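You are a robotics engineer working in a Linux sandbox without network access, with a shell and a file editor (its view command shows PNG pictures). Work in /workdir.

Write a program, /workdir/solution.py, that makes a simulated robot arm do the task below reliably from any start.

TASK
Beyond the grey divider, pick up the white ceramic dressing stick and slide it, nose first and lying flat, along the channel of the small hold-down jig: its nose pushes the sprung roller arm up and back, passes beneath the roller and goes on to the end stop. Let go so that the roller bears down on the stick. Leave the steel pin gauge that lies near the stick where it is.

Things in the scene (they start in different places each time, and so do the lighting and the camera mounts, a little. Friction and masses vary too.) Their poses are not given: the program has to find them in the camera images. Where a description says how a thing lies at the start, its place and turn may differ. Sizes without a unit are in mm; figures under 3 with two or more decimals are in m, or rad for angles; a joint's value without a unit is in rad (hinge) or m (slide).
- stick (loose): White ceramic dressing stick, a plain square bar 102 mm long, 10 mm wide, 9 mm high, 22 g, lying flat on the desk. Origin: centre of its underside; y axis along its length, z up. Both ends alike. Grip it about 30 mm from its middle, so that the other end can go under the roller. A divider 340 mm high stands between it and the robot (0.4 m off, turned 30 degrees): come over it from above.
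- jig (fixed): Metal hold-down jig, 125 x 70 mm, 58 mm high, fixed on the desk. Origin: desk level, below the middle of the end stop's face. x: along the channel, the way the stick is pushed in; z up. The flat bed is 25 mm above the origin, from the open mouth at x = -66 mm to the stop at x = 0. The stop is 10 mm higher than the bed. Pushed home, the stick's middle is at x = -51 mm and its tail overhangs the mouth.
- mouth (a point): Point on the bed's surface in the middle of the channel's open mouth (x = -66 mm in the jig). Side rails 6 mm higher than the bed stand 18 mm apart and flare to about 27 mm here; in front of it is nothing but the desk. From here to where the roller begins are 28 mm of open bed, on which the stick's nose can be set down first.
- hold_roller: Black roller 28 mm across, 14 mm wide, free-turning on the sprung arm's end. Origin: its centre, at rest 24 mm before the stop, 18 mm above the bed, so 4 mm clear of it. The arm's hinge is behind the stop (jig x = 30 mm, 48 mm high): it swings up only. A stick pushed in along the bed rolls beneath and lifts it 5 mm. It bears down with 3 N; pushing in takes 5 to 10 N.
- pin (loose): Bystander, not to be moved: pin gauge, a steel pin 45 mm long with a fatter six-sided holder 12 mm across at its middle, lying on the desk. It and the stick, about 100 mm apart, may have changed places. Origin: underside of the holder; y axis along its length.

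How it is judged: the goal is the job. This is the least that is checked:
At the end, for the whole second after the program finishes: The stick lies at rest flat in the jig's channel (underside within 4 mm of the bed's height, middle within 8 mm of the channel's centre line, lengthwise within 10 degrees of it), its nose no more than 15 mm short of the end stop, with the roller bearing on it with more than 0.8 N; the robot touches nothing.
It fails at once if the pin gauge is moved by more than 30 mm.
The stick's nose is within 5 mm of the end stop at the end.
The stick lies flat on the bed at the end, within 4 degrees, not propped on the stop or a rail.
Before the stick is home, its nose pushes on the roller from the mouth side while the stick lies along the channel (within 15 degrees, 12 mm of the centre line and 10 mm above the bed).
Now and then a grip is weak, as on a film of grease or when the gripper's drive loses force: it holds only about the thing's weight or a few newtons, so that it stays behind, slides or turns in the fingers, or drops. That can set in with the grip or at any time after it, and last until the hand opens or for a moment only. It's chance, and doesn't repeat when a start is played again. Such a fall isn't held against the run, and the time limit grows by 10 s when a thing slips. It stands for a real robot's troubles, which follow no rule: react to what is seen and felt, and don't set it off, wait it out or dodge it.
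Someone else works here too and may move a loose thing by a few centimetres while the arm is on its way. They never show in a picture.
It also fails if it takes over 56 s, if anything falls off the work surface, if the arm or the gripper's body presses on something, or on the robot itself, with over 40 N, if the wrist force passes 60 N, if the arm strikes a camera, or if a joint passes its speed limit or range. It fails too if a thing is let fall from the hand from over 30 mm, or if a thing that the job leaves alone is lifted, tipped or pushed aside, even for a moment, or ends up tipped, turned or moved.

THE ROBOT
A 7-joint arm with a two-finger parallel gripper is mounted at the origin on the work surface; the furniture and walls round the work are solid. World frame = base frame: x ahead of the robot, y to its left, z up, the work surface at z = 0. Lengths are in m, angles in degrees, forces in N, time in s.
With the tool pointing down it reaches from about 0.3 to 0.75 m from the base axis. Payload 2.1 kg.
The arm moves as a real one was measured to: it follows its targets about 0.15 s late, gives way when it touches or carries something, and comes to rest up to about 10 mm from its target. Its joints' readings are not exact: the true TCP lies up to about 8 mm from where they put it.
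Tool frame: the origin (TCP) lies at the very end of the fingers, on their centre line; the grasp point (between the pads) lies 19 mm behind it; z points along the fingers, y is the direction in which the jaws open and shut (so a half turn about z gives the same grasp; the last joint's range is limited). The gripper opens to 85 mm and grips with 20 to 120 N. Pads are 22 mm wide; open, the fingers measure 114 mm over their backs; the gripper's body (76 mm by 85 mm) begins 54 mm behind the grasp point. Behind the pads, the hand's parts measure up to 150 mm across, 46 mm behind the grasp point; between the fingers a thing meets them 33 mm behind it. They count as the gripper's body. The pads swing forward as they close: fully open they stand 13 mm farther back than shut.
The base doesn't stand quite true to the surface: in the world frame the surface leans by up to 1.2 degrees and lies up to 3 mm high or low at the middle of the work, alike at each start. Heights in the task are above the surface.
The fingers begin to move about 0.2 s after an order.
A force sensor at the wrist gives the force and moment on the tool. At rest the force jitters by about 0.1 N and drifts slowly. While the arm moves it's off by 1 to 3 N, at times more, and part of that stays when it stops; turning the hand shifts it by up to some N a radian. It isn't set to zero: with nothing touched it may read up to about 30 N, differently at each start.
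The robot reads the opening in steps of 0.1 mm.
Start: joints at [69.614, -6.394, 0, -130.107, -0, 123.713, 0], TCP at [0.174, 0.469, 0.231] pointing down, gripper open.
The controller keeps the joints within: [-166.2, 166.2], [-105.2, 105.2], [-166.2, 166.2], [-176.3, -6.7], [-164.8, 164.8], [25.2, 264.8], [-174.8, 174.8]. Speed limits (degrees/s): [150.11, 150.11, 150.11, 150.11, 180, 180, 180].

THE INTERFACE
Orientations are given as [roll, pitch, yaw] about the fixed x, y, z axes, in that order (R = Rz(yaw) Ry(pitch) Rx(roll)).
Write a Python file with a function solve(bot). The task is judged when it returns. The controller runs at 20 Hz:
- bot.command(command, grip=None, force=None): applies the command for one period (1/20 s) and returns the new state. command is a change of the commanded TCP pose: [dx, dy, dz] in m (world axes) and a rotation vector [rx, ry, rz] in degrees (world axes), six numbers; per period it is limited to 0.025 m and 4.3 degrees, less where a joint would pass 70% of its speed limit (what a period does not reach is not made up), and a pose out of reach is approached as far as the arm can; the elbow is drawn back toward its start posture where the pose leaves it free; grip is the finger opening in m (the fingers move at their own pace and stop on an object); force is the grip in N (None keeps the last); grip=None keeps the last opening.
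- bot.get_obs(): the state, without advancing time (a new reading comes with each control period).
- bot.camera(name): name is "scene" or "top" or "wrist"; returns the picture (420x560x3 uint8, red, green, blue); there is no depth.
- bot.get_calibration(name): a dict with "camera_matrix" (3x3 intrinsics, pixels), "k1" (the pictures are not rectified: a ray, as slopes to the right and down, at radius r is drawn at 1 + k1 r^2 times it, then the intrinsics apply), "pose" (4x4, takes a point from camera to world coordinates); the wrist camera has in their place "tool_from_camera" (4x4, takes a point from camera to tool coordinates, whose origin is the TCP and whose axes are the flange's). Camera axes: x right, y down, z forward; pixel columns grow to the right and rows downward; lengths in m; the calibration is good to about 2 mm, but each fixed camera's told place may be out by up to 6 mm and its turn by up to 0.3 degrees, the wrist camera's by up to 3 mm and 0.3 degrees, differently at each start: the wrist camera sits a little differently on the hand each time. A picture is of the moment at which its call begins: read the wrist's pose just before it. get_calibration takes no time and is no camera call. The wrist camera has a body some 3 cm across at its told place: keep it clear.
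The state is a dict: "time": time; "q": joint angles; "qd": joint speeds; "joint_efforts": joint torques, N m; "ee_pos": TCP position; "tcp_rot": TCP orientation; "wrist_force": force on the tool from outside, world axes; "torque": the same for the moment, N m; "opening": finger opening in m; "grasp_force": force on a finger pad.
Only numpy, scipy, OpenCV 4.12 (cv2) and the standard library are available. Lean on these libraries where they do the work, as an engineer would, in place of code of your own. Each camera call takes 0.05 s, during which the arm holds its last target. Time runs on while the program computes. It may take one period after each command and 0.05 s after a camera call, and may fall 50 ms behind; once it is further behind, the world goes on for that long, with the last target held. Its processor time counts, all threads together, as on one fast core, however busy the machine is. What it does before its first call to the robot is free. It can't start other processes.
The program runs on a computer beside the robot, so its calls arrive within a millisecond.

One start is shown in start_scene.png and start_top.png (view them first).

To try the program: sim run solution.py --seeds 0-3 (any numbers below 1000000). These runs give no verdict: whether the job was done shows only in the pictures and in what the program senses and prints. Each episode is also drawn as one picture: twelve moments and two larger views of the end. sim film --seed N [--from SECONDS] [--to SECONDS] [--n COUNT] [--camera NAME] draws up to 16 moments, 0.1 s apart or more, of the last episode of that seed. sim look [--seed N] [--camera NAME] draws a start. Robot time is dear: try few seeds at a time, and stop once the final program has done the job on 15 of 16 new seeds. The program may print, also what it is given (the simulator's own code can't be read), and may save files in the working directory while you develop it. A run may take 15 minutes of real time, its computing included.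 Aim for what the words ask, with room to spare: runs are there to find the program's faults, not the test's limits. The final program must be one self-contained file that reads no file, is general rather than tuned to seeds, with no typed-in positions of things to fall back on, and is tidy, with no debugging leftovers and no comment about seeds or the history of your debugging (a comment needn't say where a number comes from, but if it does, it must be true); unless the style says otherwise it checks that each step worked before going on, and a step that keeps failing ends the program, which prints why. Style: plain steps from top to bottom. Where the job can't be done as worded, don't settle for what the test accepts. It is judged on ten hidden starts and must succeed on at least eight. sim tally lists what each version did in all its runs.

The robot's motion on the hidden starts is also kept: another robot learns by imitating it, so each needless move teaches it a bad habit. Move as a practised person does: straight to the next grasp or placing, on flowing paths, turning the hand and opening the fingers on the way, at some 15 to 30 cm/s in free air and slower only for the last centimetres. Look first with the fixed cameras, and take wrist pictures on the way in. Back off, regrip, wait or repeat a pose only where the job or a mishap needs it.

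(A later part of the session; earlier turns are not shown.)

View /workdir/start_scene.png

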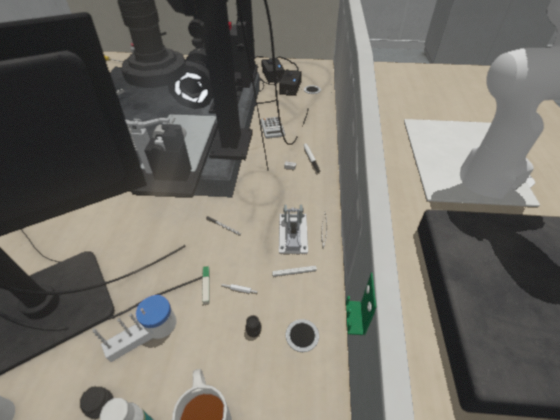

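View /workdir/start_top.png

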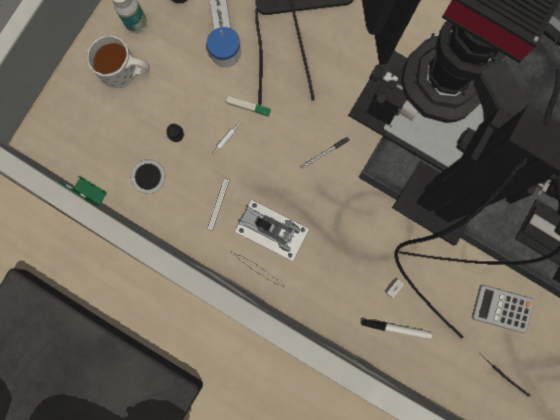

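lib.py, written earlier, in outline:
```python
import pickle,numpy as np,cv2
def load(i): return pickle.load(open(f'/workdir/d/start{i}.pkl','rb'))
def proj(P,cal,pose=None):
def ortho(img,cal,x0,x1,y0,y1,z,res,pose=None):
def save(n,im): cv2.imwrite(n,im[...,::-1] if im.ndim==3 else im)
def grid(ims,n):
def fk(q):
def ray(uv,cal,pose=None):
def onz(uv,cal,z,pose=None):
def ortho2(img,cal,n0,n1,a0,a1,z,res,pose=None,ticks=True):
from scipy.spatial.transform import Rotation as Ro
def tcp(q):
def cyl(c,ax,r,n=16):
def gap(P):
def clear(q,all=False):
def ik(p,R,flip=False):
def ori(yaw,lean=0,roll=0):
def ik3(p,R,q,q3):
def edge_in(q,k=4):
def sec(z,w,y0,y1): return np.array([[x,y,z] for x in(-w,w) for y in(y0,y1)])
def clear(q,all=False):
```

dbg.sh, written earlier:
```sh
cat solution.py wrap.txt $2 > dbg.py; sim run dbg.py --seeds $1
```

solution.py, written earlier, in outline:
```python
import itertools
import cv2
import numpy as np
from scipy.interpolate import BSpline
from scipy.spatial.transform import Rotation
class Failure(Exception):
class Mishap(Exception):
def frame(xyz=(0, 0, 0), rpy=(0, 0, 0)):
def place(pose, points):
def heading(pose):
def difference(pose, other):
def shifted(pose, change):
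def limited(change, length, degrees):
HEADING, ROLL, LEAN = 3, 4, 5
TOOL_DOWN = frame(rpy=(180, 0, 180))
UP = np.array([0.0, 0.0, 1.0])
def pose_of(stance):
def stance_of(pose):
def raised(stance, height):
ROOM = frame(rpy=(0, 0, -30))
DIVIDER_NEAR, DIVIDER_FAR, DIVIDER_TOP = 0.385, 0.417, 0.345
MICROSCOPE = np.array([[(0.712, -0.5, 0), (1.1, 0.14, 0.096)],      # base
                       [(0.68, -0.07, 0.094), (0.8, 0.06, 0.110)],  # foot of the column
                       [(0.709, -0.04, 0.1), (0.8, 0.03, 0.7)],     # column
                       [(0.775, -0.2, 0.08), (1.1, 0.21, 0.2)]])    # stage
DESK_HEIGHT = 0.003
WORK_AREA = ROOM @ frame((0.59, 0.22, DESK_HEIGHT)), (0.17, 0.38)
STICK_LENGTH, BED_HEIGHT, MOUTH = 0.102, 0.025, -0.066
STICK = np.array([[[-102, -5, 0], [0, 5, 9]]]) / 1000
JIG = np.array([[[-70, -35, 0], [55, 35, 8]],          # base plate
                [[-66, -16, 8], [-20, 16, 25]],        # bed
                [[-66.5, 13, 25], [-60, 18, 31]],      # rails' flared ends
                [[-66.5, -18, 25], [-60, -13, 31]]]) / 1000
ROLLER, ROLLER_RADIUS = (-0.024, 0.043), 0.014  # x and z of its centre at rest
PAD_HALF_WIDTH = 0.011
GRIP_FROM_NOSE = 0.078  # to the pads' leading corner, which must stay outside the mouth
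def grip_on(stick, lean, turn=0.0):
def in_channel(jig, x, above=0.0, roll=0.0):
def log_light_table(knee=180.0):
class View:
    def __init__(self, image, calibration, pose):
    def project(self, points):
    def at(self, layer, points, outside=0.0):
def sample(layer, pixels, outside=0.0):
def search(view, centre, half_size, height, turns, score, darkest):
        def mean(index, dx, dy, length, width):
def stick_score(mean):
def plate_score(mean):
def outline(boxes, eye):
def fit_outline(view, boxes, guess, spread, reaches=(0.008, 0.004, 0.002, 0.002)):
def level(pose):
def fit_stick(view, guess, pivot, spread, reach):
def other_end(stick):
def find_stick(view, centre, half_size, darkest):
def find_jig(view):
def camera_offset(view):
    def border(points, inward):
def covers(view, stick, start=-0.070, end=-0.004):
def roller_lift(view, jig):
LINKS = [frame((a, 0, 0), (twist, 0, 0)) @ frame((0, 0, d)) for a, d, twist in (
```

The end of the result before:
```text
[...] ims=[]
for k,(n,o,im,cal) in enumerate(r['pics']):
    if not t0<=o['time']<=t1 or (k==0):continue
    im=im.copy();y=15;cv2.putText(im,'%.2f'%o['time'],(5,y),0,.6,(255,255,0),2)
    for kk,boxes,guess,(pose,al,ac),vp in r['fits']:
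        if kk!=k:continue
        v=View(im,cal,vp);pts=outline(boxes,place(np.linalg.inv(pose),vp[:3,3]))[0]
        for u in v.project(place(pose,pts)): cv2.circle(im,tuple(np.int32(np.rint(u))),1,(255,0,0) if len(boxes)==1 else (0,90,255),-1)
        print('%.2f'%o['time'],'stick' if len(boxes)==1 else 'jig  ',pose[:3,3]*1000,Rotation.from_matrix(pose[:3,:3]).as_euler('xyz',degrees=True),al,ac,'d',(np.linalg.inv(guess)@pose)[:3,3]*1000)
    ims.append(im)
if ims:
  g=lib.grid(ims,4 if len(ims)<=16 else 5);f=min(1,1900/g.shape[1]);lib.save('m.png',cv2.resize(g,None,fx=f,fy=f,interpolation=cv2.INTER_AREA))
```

```bash
cd /workdir && sim film --seed 107 --from 5.7 --to 8.7 --n 16 --camera wrist
```

```text
picture: /workdir/pics/part_0_107.png
```

View /workdir/pics/part_0_107.png

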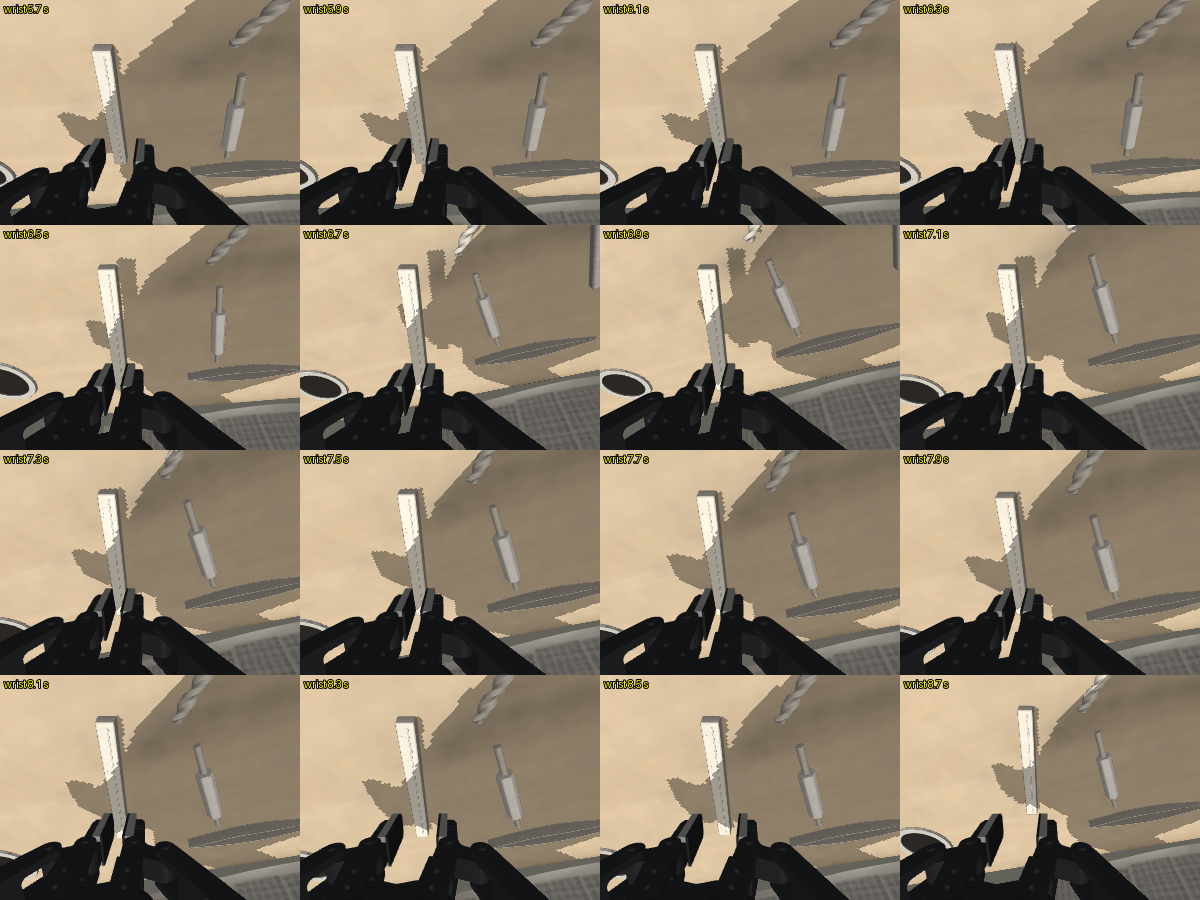

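```bash
cd /workdir && cat wrap.txt; bash dbg.sh 107; ls -t d | head -3
```

```text

import pickle as _pk, time as _tm, sys as _sy
_solve=solve
class _Bot:
    def __init__(s,b): s.b=b;s.log=[];s.pics=[];s.fits=[];s.ev=[]
    def get_obs(s): return s.b.get_obs()
    def get_calibration(s,n): return s.b.get_calibration(n)
    def camera(s,n):
        o=s.b.get_obs();im=s.b.camera(n);s.pics.append((n,o,im,s.b.get_calibration(n)));return im
    def command(s,c,grip=None,force=None):
        o=s.b.command(c,grip=grip,force=force);a=_J[0].arm;s.log.append((o,a.stance.copy(),a.trim.copy(),a.error.copy()));return o
_J=[]
def solve(bot):
    global fit_outline
    np.set_printoptions(precision=4,suppress=True,linewidth=200)
    b=_Bot(bot);f0=fit_outline
    def f(view,boxes,guess,*a,**k):
        r=f0(view,boxes,guess,*a,**k);b.fits.append((len(b.pics)-1,boxes,guess,r,view.pose));return r
    fit_outline=f
    global roller_lift
    r0=roller_lift
    def rl(*a):
        x=r0(*a);print('lift %.1f'%(x*1000));return x
    roller_lift=rl
    i0=Job.__init__
    def i(s,bt): _J.append(s);i0(s,bt)
    Job.__init__=i
    nm='d/run_%d.pkl'%(int(_tm.time()*1000)%10**8);print(nm)
    def dump(): _pk.dump(dict(log=b.log,pics=b.pics,fits=b.fits,ev=b.ev,jig=_J[0].jig),open(nm,'wb'))
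    def w(n,m):
        def g(s,*a,**k):
            b.ev.append((n,bot.get_obs()['time']))
            if n in('lay_down','look_for_stick','regrip_in_channel'): dump()
            return m(s,*a,**k)
        return g
    for n in('survey','plan','reach_stick','touch_desk','grip','carry_to_mouth','set_nose_down','push_home','let_go','lay_down','look_for_stick','regrip_in_channel'):
        if hasattr(Job,n): setattr(Job,n,w(n,getattr(Job,n)))
    if '_hook' in globals(): _hook(b)
    try: _solve(b)
    finally:
        j=_J[0];c=clearance(np.radians([l[0]['q'] for l in b.log]))
        print(' '.join('%s %.1f'%e for e in b.ev),'end %.1f'%bot.get_obs()['time'])
        print('lean',j.lean,'turn',j.turn,'roll',j.roll,'minclear %.0f at %.1f'%(c.min()*1000,b.log[c.argmin()][0]['time']))
        print('jig',in_room(j.jig[:3,3]),'%.0f'%heading(j.jig));dump()
seed 107: ran (13.34 s, 0.24 s of it while the program computed)
  peaks (forces smoothed over 0.04 s; joint_speed as a share of its limit): {'wrist_N': 8.99, 'joint_speed': 0.34}
  printed:
    d/run_19605839.pkl
    lift 5.8
    lift 4.8
    The stick is home, 1.0 mm from the stop by the wrist camera.
    survey 0.0 plan 0.3 reach_stick 0.3 touch_desk 4.9 grip 5.6 carry_to_mouth 6.0 set_nose_down 8.2 push_home 8.8 let_go 10.8 end 12.0
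    lean 24.0 turn 0.0 roll 0.0 minclear 31 at 8.7
    jig [0.5917 0.107  0.0024] -115
seed 107 drawn, picture: /workdir/pics/film_63_107.png
1 run
run_19605839.pkl
run_19190371.pkl
run_19174678.pkl
```

```bash
cd /workdir && python3 show.py d/run_19605839.pkl 5.5 8.3; sim film --seed 107 --from 5.7 --to 7.1 --n 8 --camera wrist
```

```text
5.99 stick [643.   26.4   4.7] [ -0.   -0.  -36.4] 74 10 d [0.1 0.5 0. ]
6.29 stick [645.5  24.7  10.1] [  0.1  -0.7 -36.8] 74 10 d [ 0.3 -0.1  0.1]
6.59 stick [644.5   6.4  45.8] [ -0.3  -0.6 -44.9] 74 10 d [ 0.1 -0.1 -0. ]
6.89 stick [637.2 -12.2  52.4] [ -0.1   0.2 -62.3] 74 10 d [-0.  -0.1 -0. ]
7.19 stick [632.9 -33.8  53. ] [ -0.1   0.3 -80.8] 73 10 d [-0.1 -0.1 -0.1]
7.49 stick [629.5 -51.6  53.1] [  0.1   0.1 -97.6] 73 10 d [ 0.  -0.1 -0. ]
7.49 jig   [ 565.7 -203.6    4.7] [   0.     0.  -115.3] 1 3 d [-4.3 -1.9  0. ]
7.79 stick [625.7 -69.4  51.2] [   0.     0.1 -109.5] 72 10 d [ 0.1 -0.1 -0. ]
7.79 jig   [ 565.6 -202.6    4.1] [  -0.    -0.  -115.2] 8 29 d [-5.2 -2.4 -0.5]
8.09 stick [622.5 -81.7  45.7] [  -0.     0.1 -115.2] 70 1 d [ 0.4 -0.1  0. ]
8.09 jig   [ 565.7 -202.     3. ] [   0.    -0.  -115.1] 25 20 d [-5.7 -2.6 -1.7]
8.19 stick [621.5 -84.6  44.6] [  -0.1    0.2 -115.7] 66 1 d [ 0.4 -0.1  0. ]
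8.19 jig   [ 565.9 -202.     2.9] [  -0.   -0. -115.] 28 21 d [-0.1  0.2 -1.7]
picture: /workdir/pics/part_1_107.png
```

View /workdir/pics/part_1_107.png

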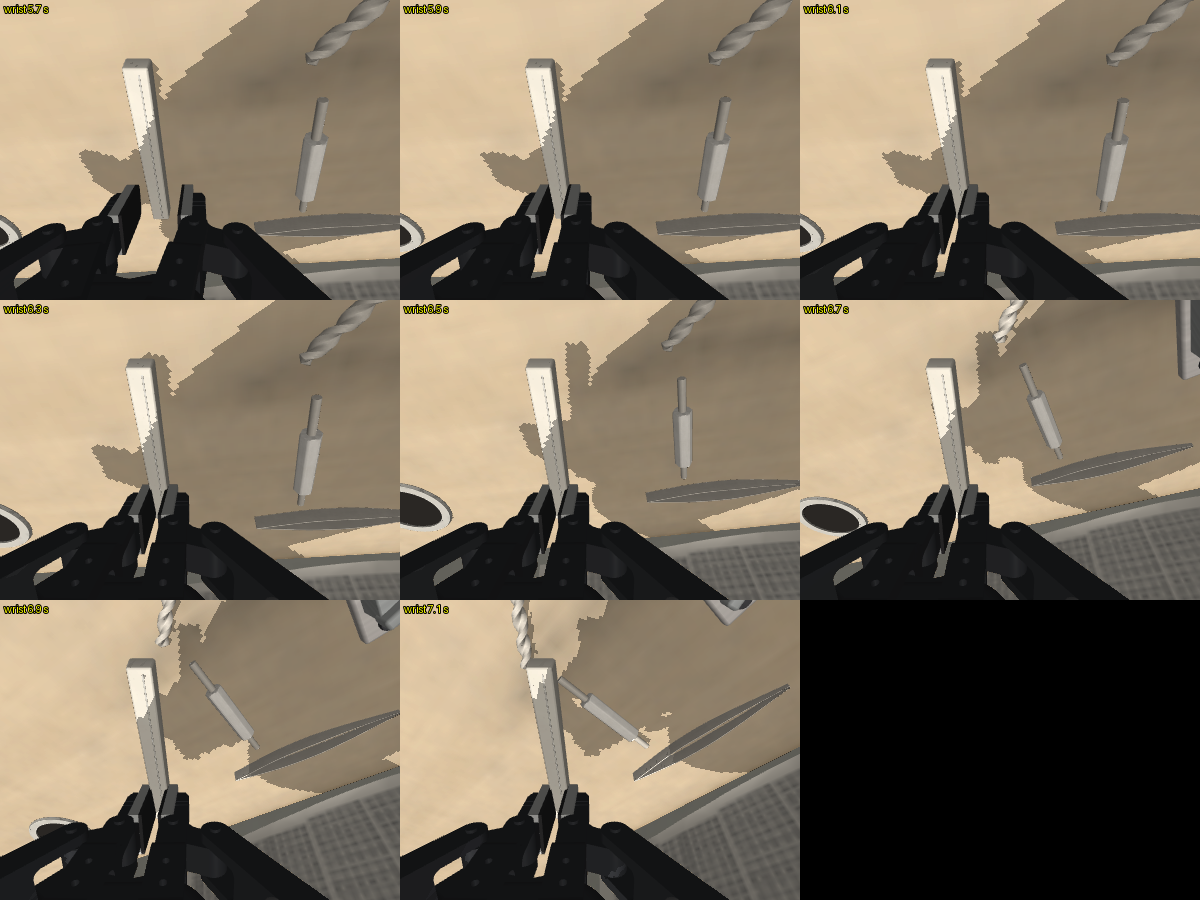

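```bash
cd /workdir && sim run solution.py --seeds 110-115
```

```text
seed 110: ran (14.18 s, 0.28 s of it while the program computed)
  peaks (forces smoothed over 0.04 s; joint_speed as a share of its limit): {'wrist_N': 9.0, 'joint_speed': 0.35}
  printed:
    The stick is home, 1.3 mm from the stop by the wrist camera.
seed 111: ran (17.47 s, 0.32 s of it while the program computed)
  peaks (forces smoothed over 0.04 s; joint_speed as a share of its limit): {'wrist_N': 8.72, 'joint_speed': 0.38}
  printed:
    At 6.7 s the stick slipped out of the fingers.
    The stick is home, 0.8 mm from the stop by the wrist camera.
seed 112: ran (14.37 s, 0.28 s of it while the program computed)
  peaks (forces smoothed over 0.04 s; joint_speed as a share of its limit): {'wrist_N': 10.11, 'joint_speed': 0.36}
  printed:
    The stick is home, 1.0 mm from the stop by the wrist camera.
seed 113: ran (13.17 s, 0.28 s of it while the program computed)
  peaks (forces smoothed over 0.04 s; joint_speed as a share of its limit): {'wrist_N': 9.76, 'joint_speed': 0.3}
  printed:
    The stick is home, 1.6 mm from the stop by the wrist camera.
seed 114: ran (13.94 s, 0.24 s of it while the program computed)
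  peaks (forces smoothed over 0.04 s; joint_speed as a share of its limit): {'wrist_N': 9.38, 'joint_speed': 0.39}
  printed:
    The stick is home, 1.3 mm from the stop by the wrist camera.
seed 115: ran (13.62 s, 0.27 s of it while the program computed)
  peaks (forces smoothed over 0.04 s; joint_speed as a share of its limit): {'wrist_N': 8.65, 'joint_speed': 0.35}
  printed:
    The stick is home, 1.2 mm from the stop by the wrist camera.
seed 110 drawn, picture: /workdir/pics/film_69_110.png
seed 111 drawn, picture: /workdir/pics/film_69_111.png
seed 112 drawn, picture: /workdir/pics/film_69_112.png
seed 113 drawn, picture: /workdir/pics/film_69_113.png
seed 114 drawn, picture: /workdir/pics/film_69_114.png
seed 115 drawn, picture: /workdir/pics/film_69_115.png
6 run
```

```bash
cd /workdir && python3 -c "
import cv2,glob,numpy as np
ims=[]
for s in range(100,116):
    f=[x for x in glob.glob('pics/film_*_%d.png'%s) if '_63_' not in x][0]
    im=cv2.imread(f)[675:1010,60:420].copy();cv2.putText(im,str(s),(5,325),0,.8,(0,255,255),2);ims.append(im)
cv2.imwrite('ends.png',np.vstack([np.hstack(ims[i:i+4]) for i in range(0,16,4)]))
"; sim film --seed 111 --from 5.6 --to 8.6 --n 16 --camera wrist; sim tally | tail -30
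```

View /workdir/ends.png

```text
picture: /workdir/pics/part_2_111.png
versions 1-3: 26 runs
version 4, probe3.py: 1 runs, on seeds 0; peak wrist force 1 N, highest fall 0 mm, largest shift of a thing to be left alone 0 mm
version 5, dbg.py: 1 runs, on seeds 12; peak wrist force 11 N, highest fall 0 mm, largest shift of a thing to be left alone 0 mm
version 6, dbg.py: 2 runs, on seeds 5-6; peak wrist force 32 N, highest fall 4 mm, largest shift of a thing to be left alone 0 mm
version 7, dbg.py: 5 runs, on seeds 0-3,6; peak wrist force 16 N, highest fall 0 mm, largest shift of a thing to be left alone 2 mm
version 8, dbg.py: 5 runs, on seeds 0,6-9; peak wrist force 11 N, highest fall 0 mm, largest shift of a thing to be left alone 0 mm
version 9, dbg.py: 1 runs, on seeds 10; peak wrist force 10 N, highest fall 21 mm, largest shift of a thing to be left alone 0 mm
version 10, dbg.py: 1 runs, on seeds 13; peak wrist force 7 N, highest fall 3 mm, largest shift of a thing to be left alone 0 mm
version 11, dbg.py: 1 runs, on seeds 13; peak wrist force 9 N, highest fall 4 mm, largest shift of a thing to be left alone 0 mm
version 12, dbg.py: 1 runs, on seeds 14; peak wrist force 9 N, highest fall 0 mm, largest shift of a thing to be left alone 0 mm
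version 13, dbg.py: 8 runs, on seeds 15-22; peak wrist force 10 N, highest fall 0 mm, largest shift of a thing to be left alone 0 mm
version 14, solution.py as it stands: 16 runs, on seeds 100-115; peak wrist force 11 N, highest fall 0 mm, largest shift of a thing to be left alone 13 mm
version 15, dbg.py: 1 runs, on seeds 107; peak wrist force 9 N, highest fall 0 mm, largest shift of a thing to be left alone 0 mm
```

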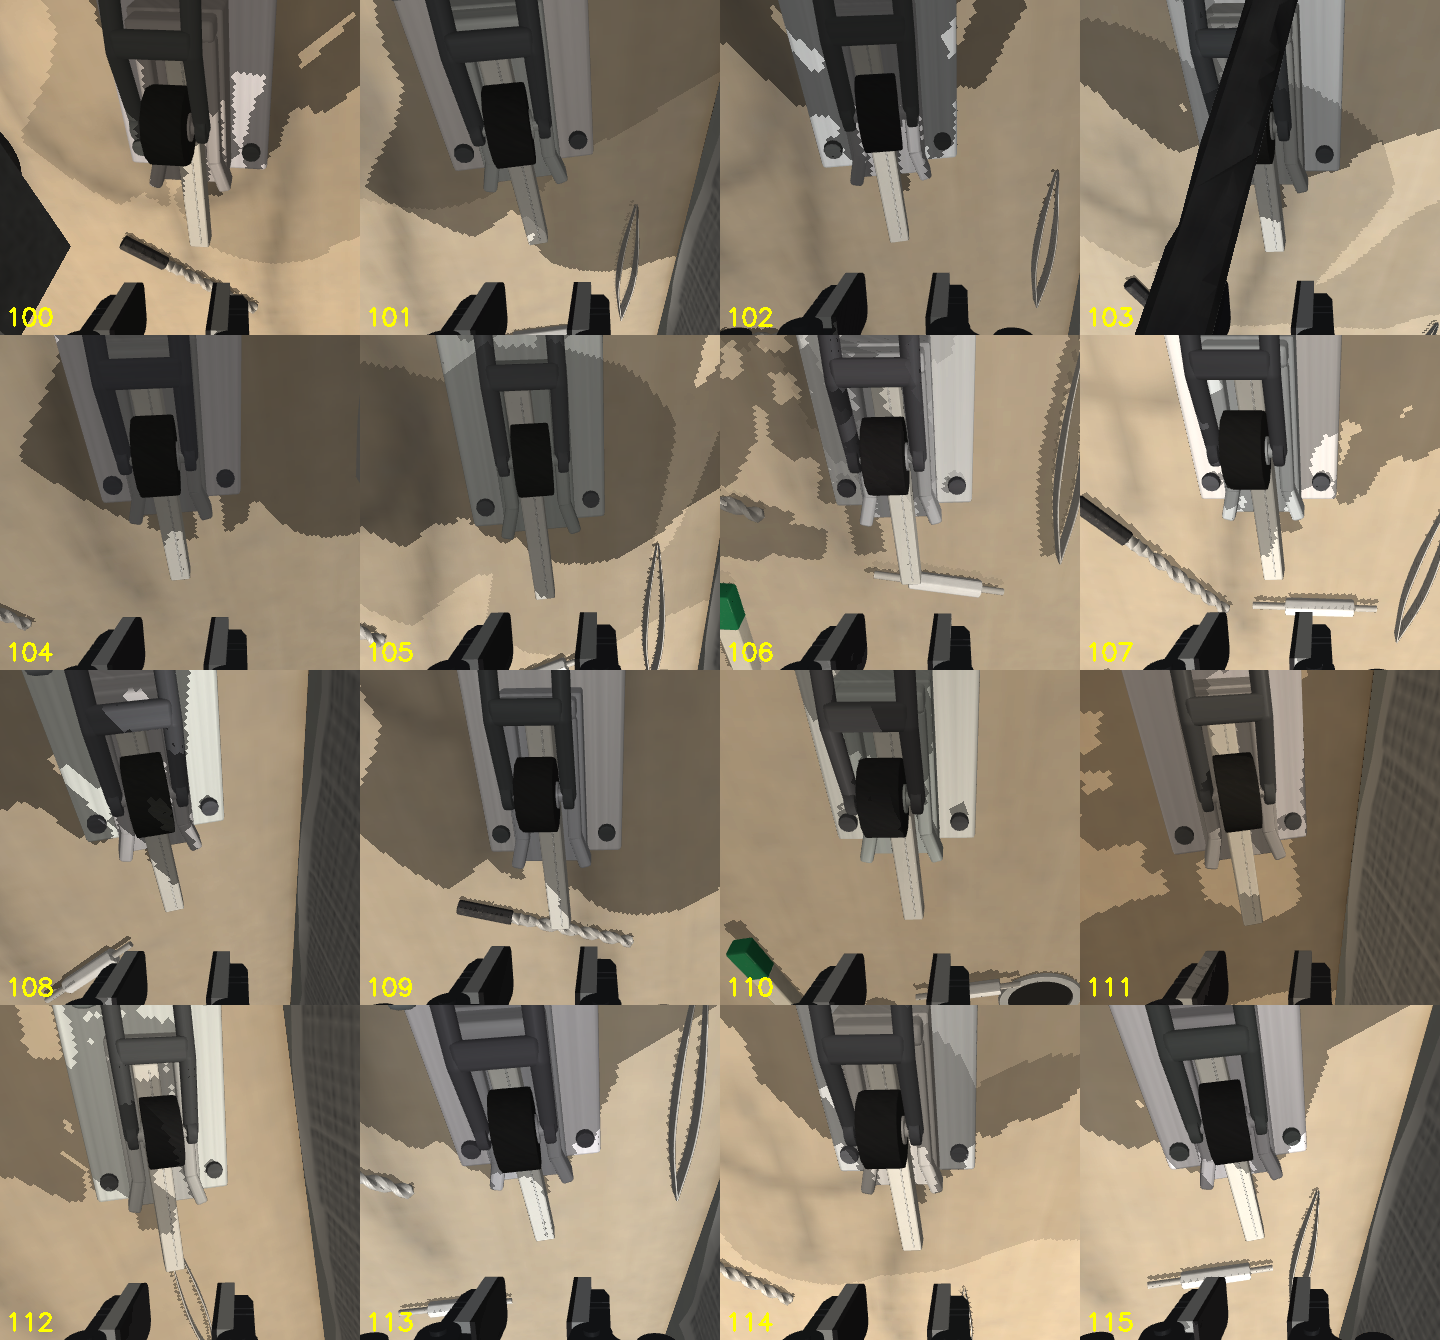

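```bash
cd /workdir && sim tally --help 2>&1 | head -20; for s in 100 101 102 103 104 105 106 108 109 110 111 112 113 114 115; do sim film --seed $s --from 0 --to 13 --n 2 --camera top; done; python3 -c "
import cv2,glob
for f in sorted(glob.glob('pics/part_*_1??.png')): print(f,cv2.imread(f).shape)"
```

View /workdir/pics/part_2_111.png

```text
usage: sim tally [-h] [program]

positional arguments:
  program

options:
  -h, --help  show this help message and exit
picture: /workdir/pics/part_3_100.png
picture: /workdir/pics/part_4_101.png
picture: /workdir/pics/part_5_102.png
picture: /workdir/pics/part_6_103.png
picture: /workdir/pics/part_7_104.png
picture: /workdir/pics/part_8_105.png
picture: /workdir/pics/part_9_106.png
picture: /workdir/pics/part_10_108.png
picture: /workdir/pics/part_11_109.png
picture: /workdir/pics/part_12_110.png
picture: /workdir/pics/part_13_111.png
picture: /workdir/pics/part_14_112.png
picture: /workdir/pics/part_15_113.png
picture: /workdir/pics/part_16_114.png
picture: /workdir/pics/part_17_115.png
pics/part_0_107.png (900, 1200, 3)
pics/part_10_108.png (450, 1200, 3)
pics/part_11_109.png (450, 1200, 3)
pics/part_12_110.png (450, 1200, 3)
pics/part_13_111.png (450, 1200, 3)
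pics/part_14_112.png (450, 1200, 3)
pics/part_15_113.png (450, 1200, 3)
pics/part_16_114.png (450, 1200, 3)
pics/part_17_115.png (450, 1200, 3)
pics/part_1_107.png (900, 1200, 3)
pics/part_2_111.png (900, 1200, 3)
pics/part_3_100.png (450, 1200, 3)
pics/part_4_101.png (450, 1200, 3)
pics/part_5_102.png (450, 1200, 3)
pics/part_6_103.png (450, 1200, 3)
pics/part_7_104.png (450, 1200, 3)
pics/part_8_105.png (450, 1200, 3)
pics/part_9_106.png (450, 1200, 3)
```

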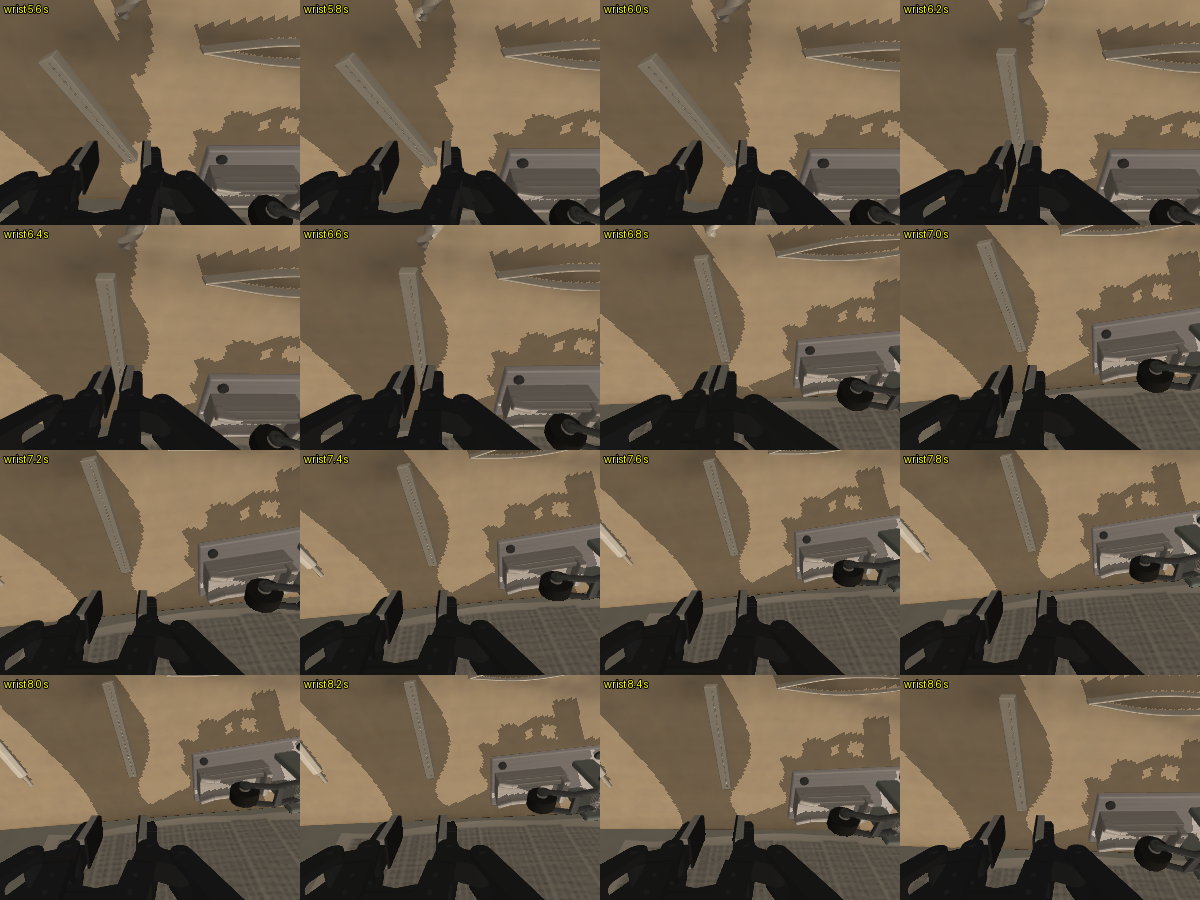

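```bash
cd /workdir && python3 -c "
import cv2,glob,numpy as np
ims=[]
for s in range(100,116):
    f=[x for x in glob.glob('pics/film_*_%d.png'%s) if '_63_' not in x][0]
    end=cv2.imread(f)[675:1125,600:1200]
    g=[x for x in glob.glob('pics/part_*_%d.png'%s) if cv2.imread(x).shape[0]==450]
    if not g: continue
    st=cv2.imread(g[0])[:,:600]
    a,b=[cv2.cvtColor(i,cv2.COLOR_BGR2GRAY) for i in (st,end)]
    a,b=st[...,0],end[...,0]
    im=np.dstack([b,b,a])[90:330,120:400];im=cv2.resize(im,None,fx=1.6,fy=1.6,interpolation=cv2.INTER_CUBIC)
    cv2.putText(im,str(s),(5,25),0,.8,(0,255,255),2);ims.append(im)
ims.append(ims[0]*0)
cv2.imwrite('ends.png',np.vstack([np.hstack(ims[i:i+4]) for i in range(0,16,4)]))
"
```

View /workdir/ends.png

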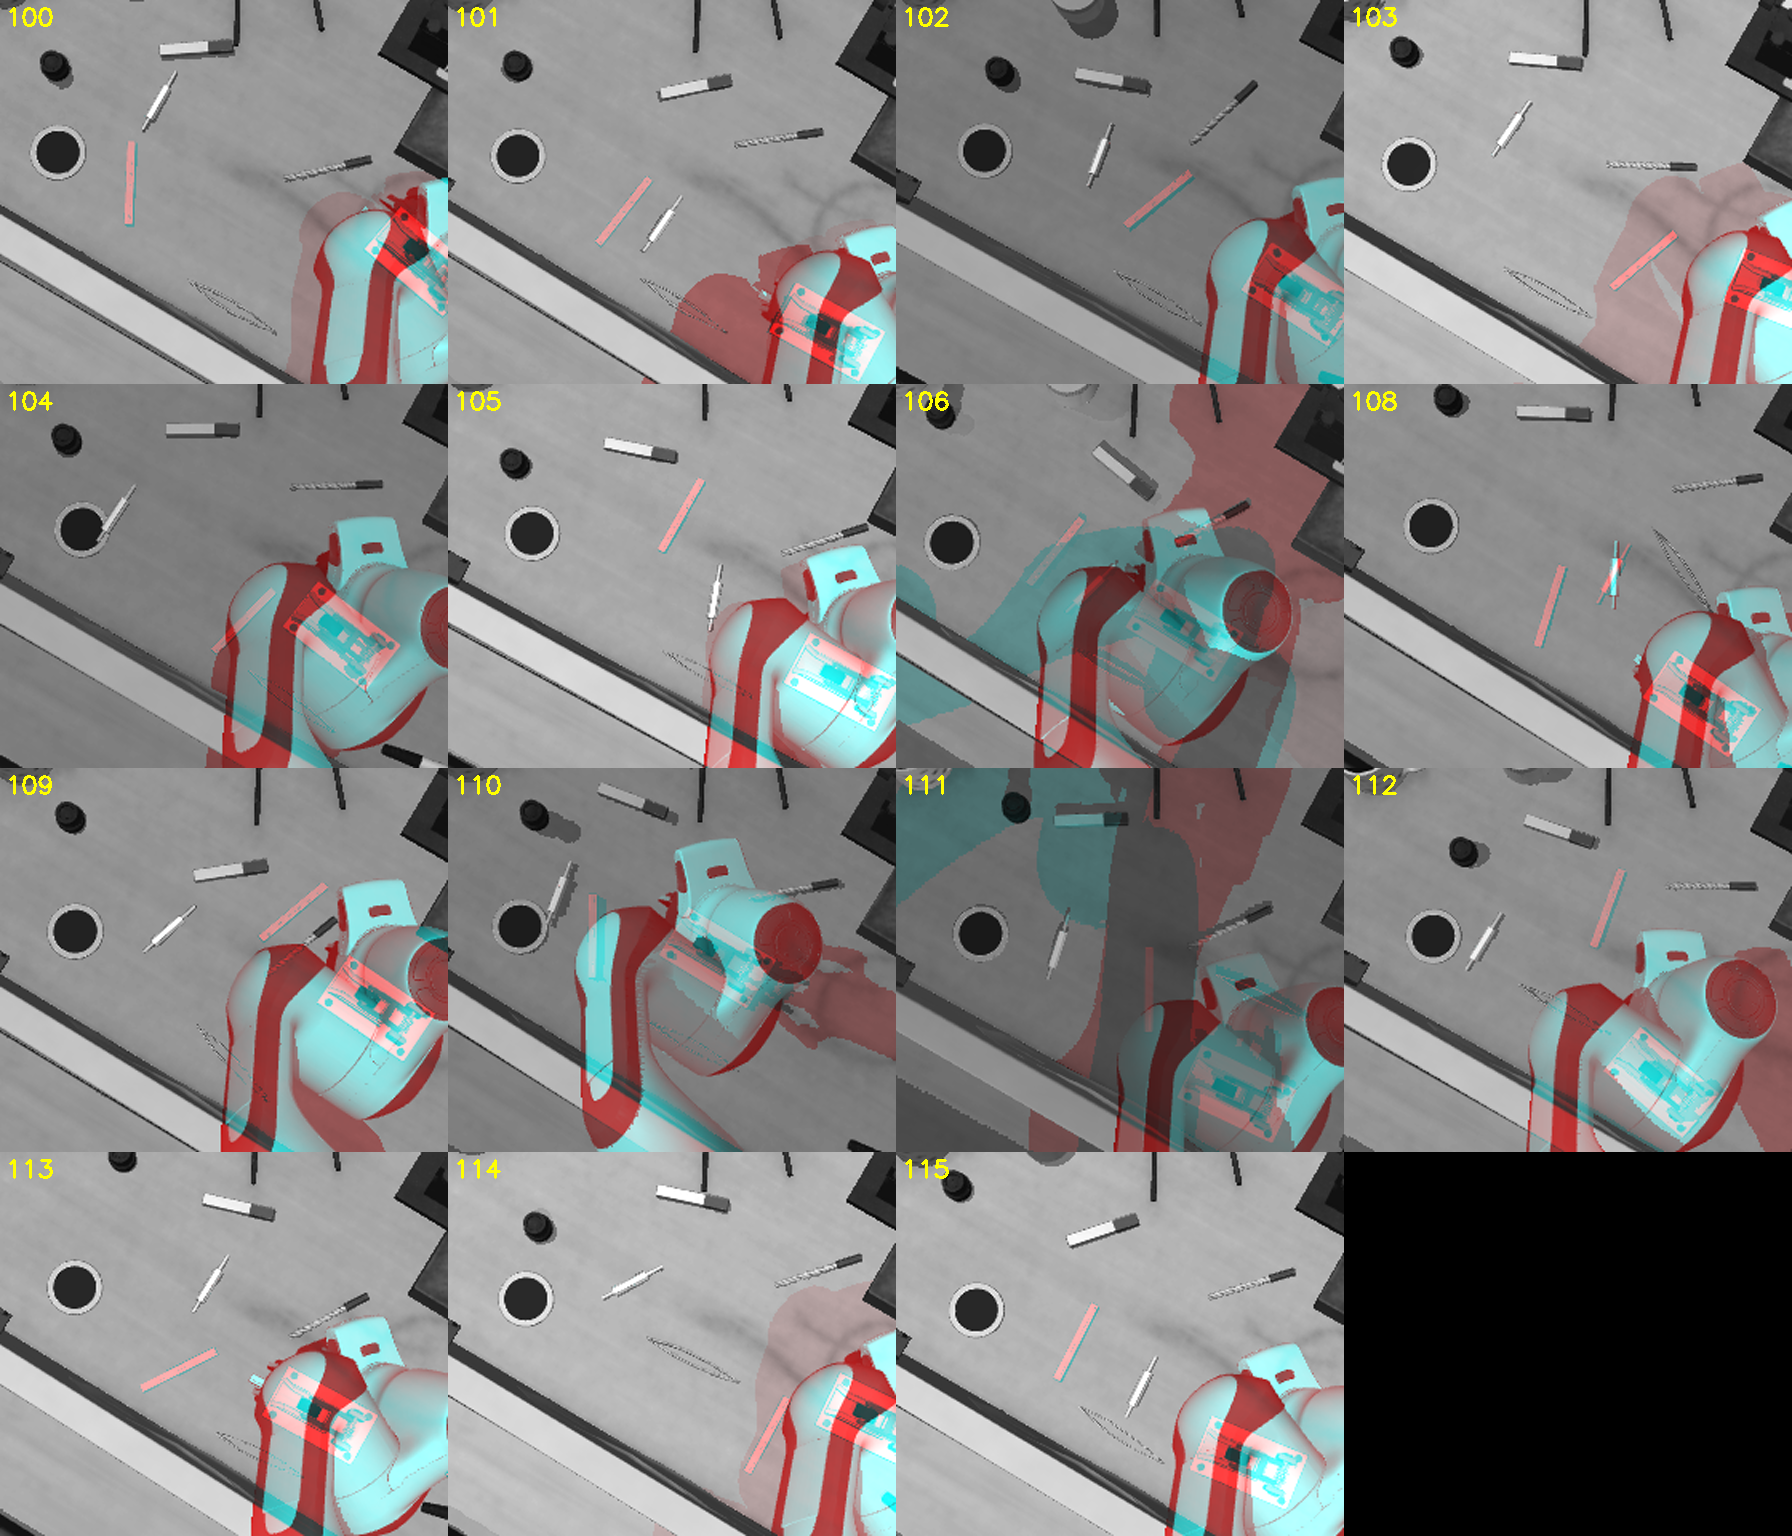

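```bash
cd /workdir && sim film --seed 108 --from 3.3 --to 7.8 --n 16 --camera wrist
```

```text
picture: /workdir/pics/part_18_108.png
```

View /workdir/pics/part_18_108.png

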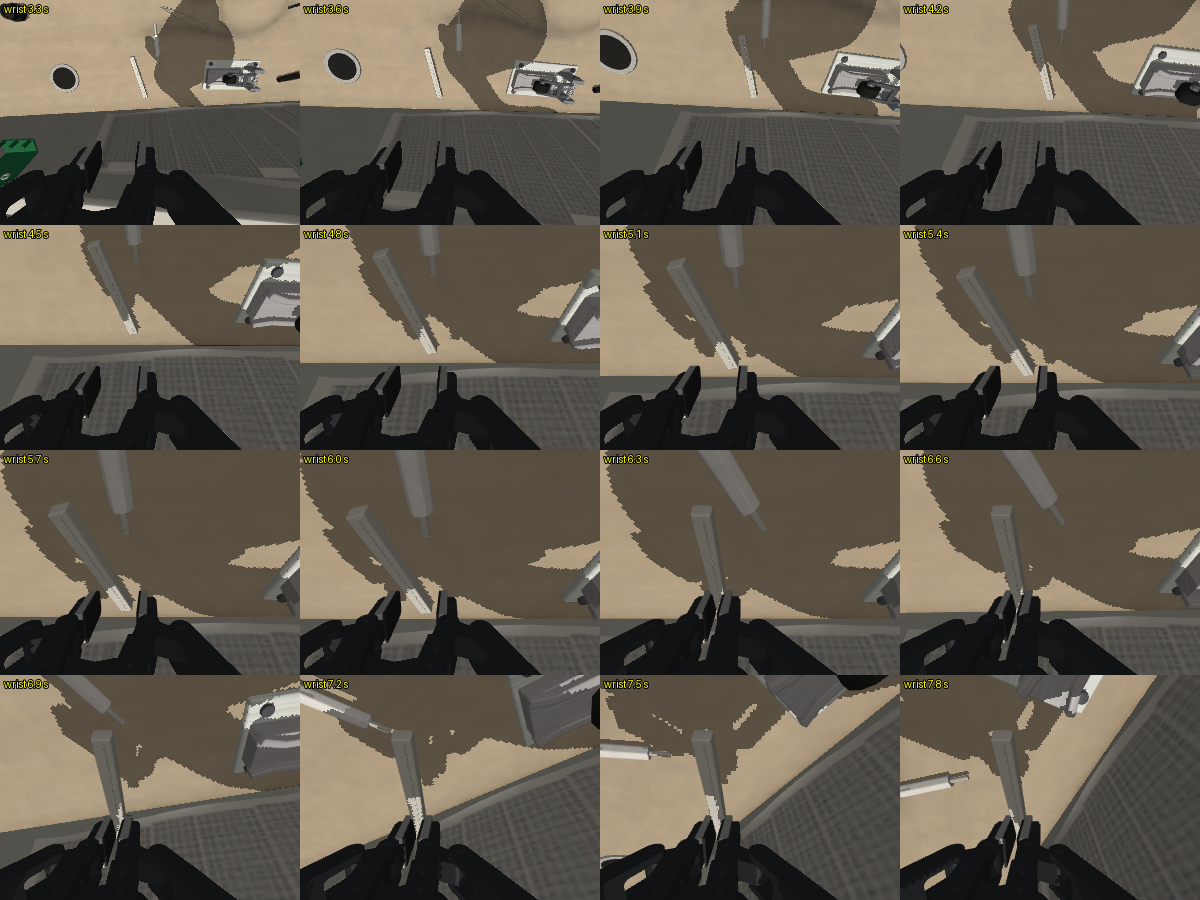

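```bash
cd /workdir && sim film --seed 106 --from 0 --to 13.7 --n 2 --camera scene; sim look --seed 108 --camera top; cat off.py; python3 -c "
import cv2,glob,numpy as np
f=sorted(glob.glob('pics/part_*_106.png'),key=lambda x:int(x.split('_')[1]))[-1]
im=cv2.imread(f);a,b=im[:,:600],im[:,600:]
c=lambda i:cv2.resize(i[220:330,230:377],(600,450),interpolation=cv2.INTER_CUBIC)
p,q=[cv2.imread('pics/film_%d_107.png'%k)[675:,:600] for k in (62,63)]
cv2.imwrite('ends.png',np.vstack([np.hstack([c(a),c(b)]),np.hstack([p,q])]))"
```

View /workdir/ends.png

```text
picture: /workdir/pics/part_19_106.png
picture: /workdir/pics/look_9.png
import sys,time,pickle,numpy as np
from solution import *
import solution as S, lib
np.set_printoptions(precision=0,suppress=True,linewidth=200)
class Fake:
    def __init__(s,d):
        s.d=d;s.q=START_POSTURE.copy();s.qm=s.q.copy();s.t=0;s.cmd=(link_frames(s.q[None])[0,6]@FLANGE_TO_TCP);s.log=[]
    def get_obs(s):
        T=link_frames(s.qm[None])[0,6]@FLANGE_TO_TCP
        return dict(time=s.t,ee_pos=T[:3,3],tcp_rot=Rotation.from_matrix(T[:3,:3]).as_euler('xyz',degrees=True),wrist_force=np.zeros(3),q=np.degrees(s.qm),opening=.01)
    def camera(s,n): return s.d[n]
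    def get_calibration(s,n): return s.d['cal_'+n]
    def command(s,c,grip=None,force=None):
        s.cmd=shifted(s.cmd,np.r_[c[:3],np.radians(c[3:])]);q0=s.q.copy()
        for it in range(3):
            p,R,J,_=lib.tcp(np.degrees(s.q));e=np.r_[s.cmd[:3,3]-p,Rotation.from_matrix(s.cmd[:3,:3]@R.T).as_rotvec()]
            Ji=np.linalg.pinv(J);s.q=s.q+Ji@e
            if it==0:s.q=s.q+(np.eye(7)-Ji@J)@(.031*np.array([0,1,1,1,1,1,0])*(START_POSTURE-s.q))
        s.qm+=(s.q-s.qm)*(1-np.exp(-.05/.17));s.t+=.05;s.log.append((s.qm.copy(),np.degrees(abs(s.q-q0))*20));return s.get_obs()
for i in range(24):
    b=Fake(lib.load(i));j=Job(b);t=time.process_time();j.survey();t=time.process_time()-t;a=j.arm;g=stance_of(grip_on(j.stick,j.lean,j.turn));out=''
    def rep():
        global out
        Q=np.array([l[0] for l in b.log]);c=clearance(Q)*1000;k=c.argmin()
        out+='| %.1fs min %3.0f @%.2f end %3.0f v %3.0f q4 %4.0f q7 %4.0f '%(len(Q)/20,c[k],k/len(c),c[-1],np.max([l[1] for l in b.log]),np.degrees(Q[:,3].max()),np.degrees(Q[:,6].min()));b.log=[]
        return c
    a.move(route_over_divider(a.stance,g)+route_down(g),.28)
    for _ in range(22):a.toward(g,.0016)
    c=rep();out+='top %3.0f'%c[:int(len(c)*.55)].min()
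    j.held=np.linalg.inv(grip_on(np.eye(4),j.lean))
    a.move(route_to_mouth(a.stance,j.held,j.jig,j.roll,(j.entry,.013)),.22);rep()
    for _ in range(10):a.toward(j.channel_stance(-.05),.0016)
    for _ in range(36):a.toward(j.channel_stance(0),.0016)
    a.move([raised(a.stance,.05)],.18);rep()
    print('%2d %.2fs lean %2.0f turn %3.0f roll %3.0f'%(i,t,j.lean,j.turn,j.roll),out)
```

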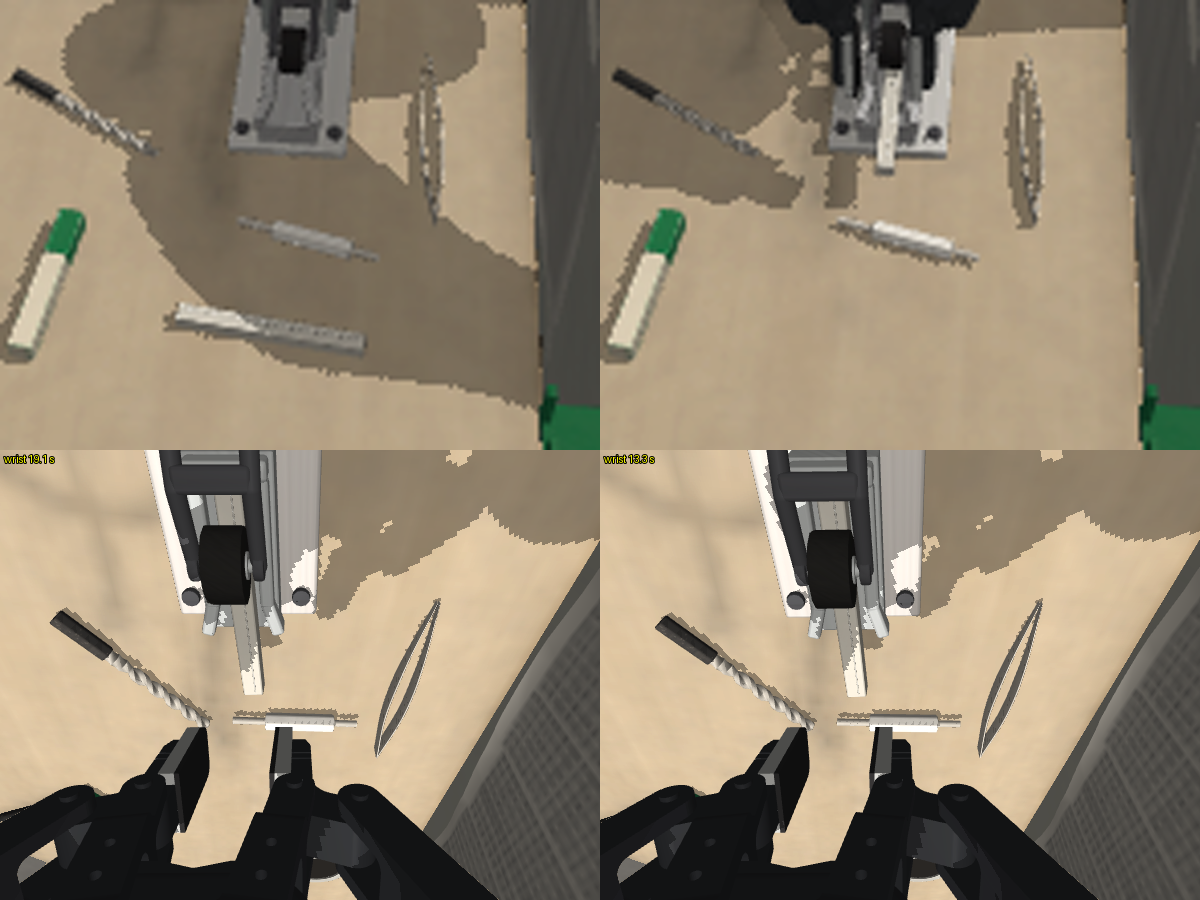

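```bash
cd /workdir && cat > o108.py <<'E'
from solution import *
import lib
d=lib.load(0);im=cv2.imread('pics/look_9.png')[...,::-1].copy();print(im.shape)
if im.shape[:2]!=(420,560): im=cv2.resize(im,(560,420),interpolation=cv2.INTER_AREA)
cal=d['cal_top'];v=View(im,cal,cal['pose']);v.pose=frame(-camera_offset(v))@v.pose
st,jig=find_stick(v,*WORK_AREA,darkest=-.2),find_jig(v)
ins=plan_insertion(jig);p=plan_grasp(v,st,ins);print('start plan',p[1:],in_room(p[0][:3,3]),heading(p[0]),ins)
for dx,dy in((0,0),(0,-.027),(-.012,-.024),(-.02,-.018)):
    s=frame(ROOM[:3,:3]@(dx,dy,0))@p[0];print('moved',dx,dy)
    for turn in TURNS[:7]:
        g=gaps_at([grip_on(s,l,turn) for l in LEANS]);print(' ',turn,np.round(g*1000),np.round((crowding(g)+ins[1]+.3*abs(turn)).min()))
E
python3 o108.py
```

```text
(420, 560, 3)
start plan (np.float64(33.0), np.float64(-10.0), np.float64(-14.0)) [0.54815299 0.33312915 0.00298578] -16.604293560328617 (array([-14., -14., -14., -14., -14., -14., -14.]), array([ 59.7908268 ,  74.81907589,  87.42636112,  97.48092618,
       105.22988866, 110.64981337, 113.89250633]))
moved 0 0
  -30.0 [-45. -29. -16.  -3.  10.  23.  33.] 118.0
  -25.0 [-45. -29. -17.  -4.   9.  21.  30.] 118.0
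  -20.0 [-45. -30. -19.  -6.   7.  18.  27.] 117.0
  -15.0 [-45. -31. -22.  -8.   5.  15.  24.] 117.0
  -10.0 [-46. -32. -24. -11.   2.  10.  20.] 117.0
  -5.0 [-47. -33. -27. -15.  -2.   6.  15.] 117.0
  0.0 [  -49. -1000. -1000. -1000. -1000. -1000. -1000.] 322.0
moved 0 -0.027
  -30.0 [-44. -27. -14.  -1.  12.  25.  35.] 117.0
  -25.0 [-43. -28. -15.  -2.  11.  24.  33.] 116.0
  -20.0 [-43. -29. -16.  -4.   9.  21.  30.] 117.0
  -15.0 [-44. -30. -19.  -7.   6.  17.  26.] 116.0
  -10.0 [-45. -31. -22. -10.   3.  13.  21.] 116.0
  -5.0 [-46. -32. -25. -13.  -1.   8.  16.] 117.0
  0.0 [-1000. -1000. -1000. -1000. -1000. -1000. -1000.] 4508.0
moved -0.012 -0.024
  -30.0 [-56. -39. -24.  -9.   3.  16.  25.] 121.0
  -25.0 [-56. -39. -25. -10.   2.  14.  26.] 120.0
  -20.0 [-56. -39. -26. -13.  -0.  12.  23.] 120.0
  -15.0 [-56. -39. -29. -16.  -3.   9.  19.] 119.0
  -10.0 [-57. -41. -30. -19.  -7.   5.  15.] 119.0
  -5.0 [-58. -42. -32. -23. -11.   1.   9.] 122.0
  0.0 [-1000. -1000. -1000. -1000. -1000. -1000. -1000.] 4508.0
moved -0.02 -0.018
  -30.0 [-65. -48. -31. -16.  -2.   9.  17.] 124.0
  -25.0 [-64. -47. -31. -17.  -5.   8.  18.] 122.0
  -20.0 [-64. -47. -31. -19.  -7.   6.  18.] 121.0
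  -15.0 [-65. -48. -31. -21. -10.   3.  14.] 121.0
  -10.0 [-65. -49. -32. -24. -13.  -1.  10.] 121.0
  -5.0 [-67. -51. -35. -28. -17.  -6.   5.] 142.0
  0.0 [-1000. -1000. -1000. -1000. -1000. -1000. -1000.] 4508.0
```

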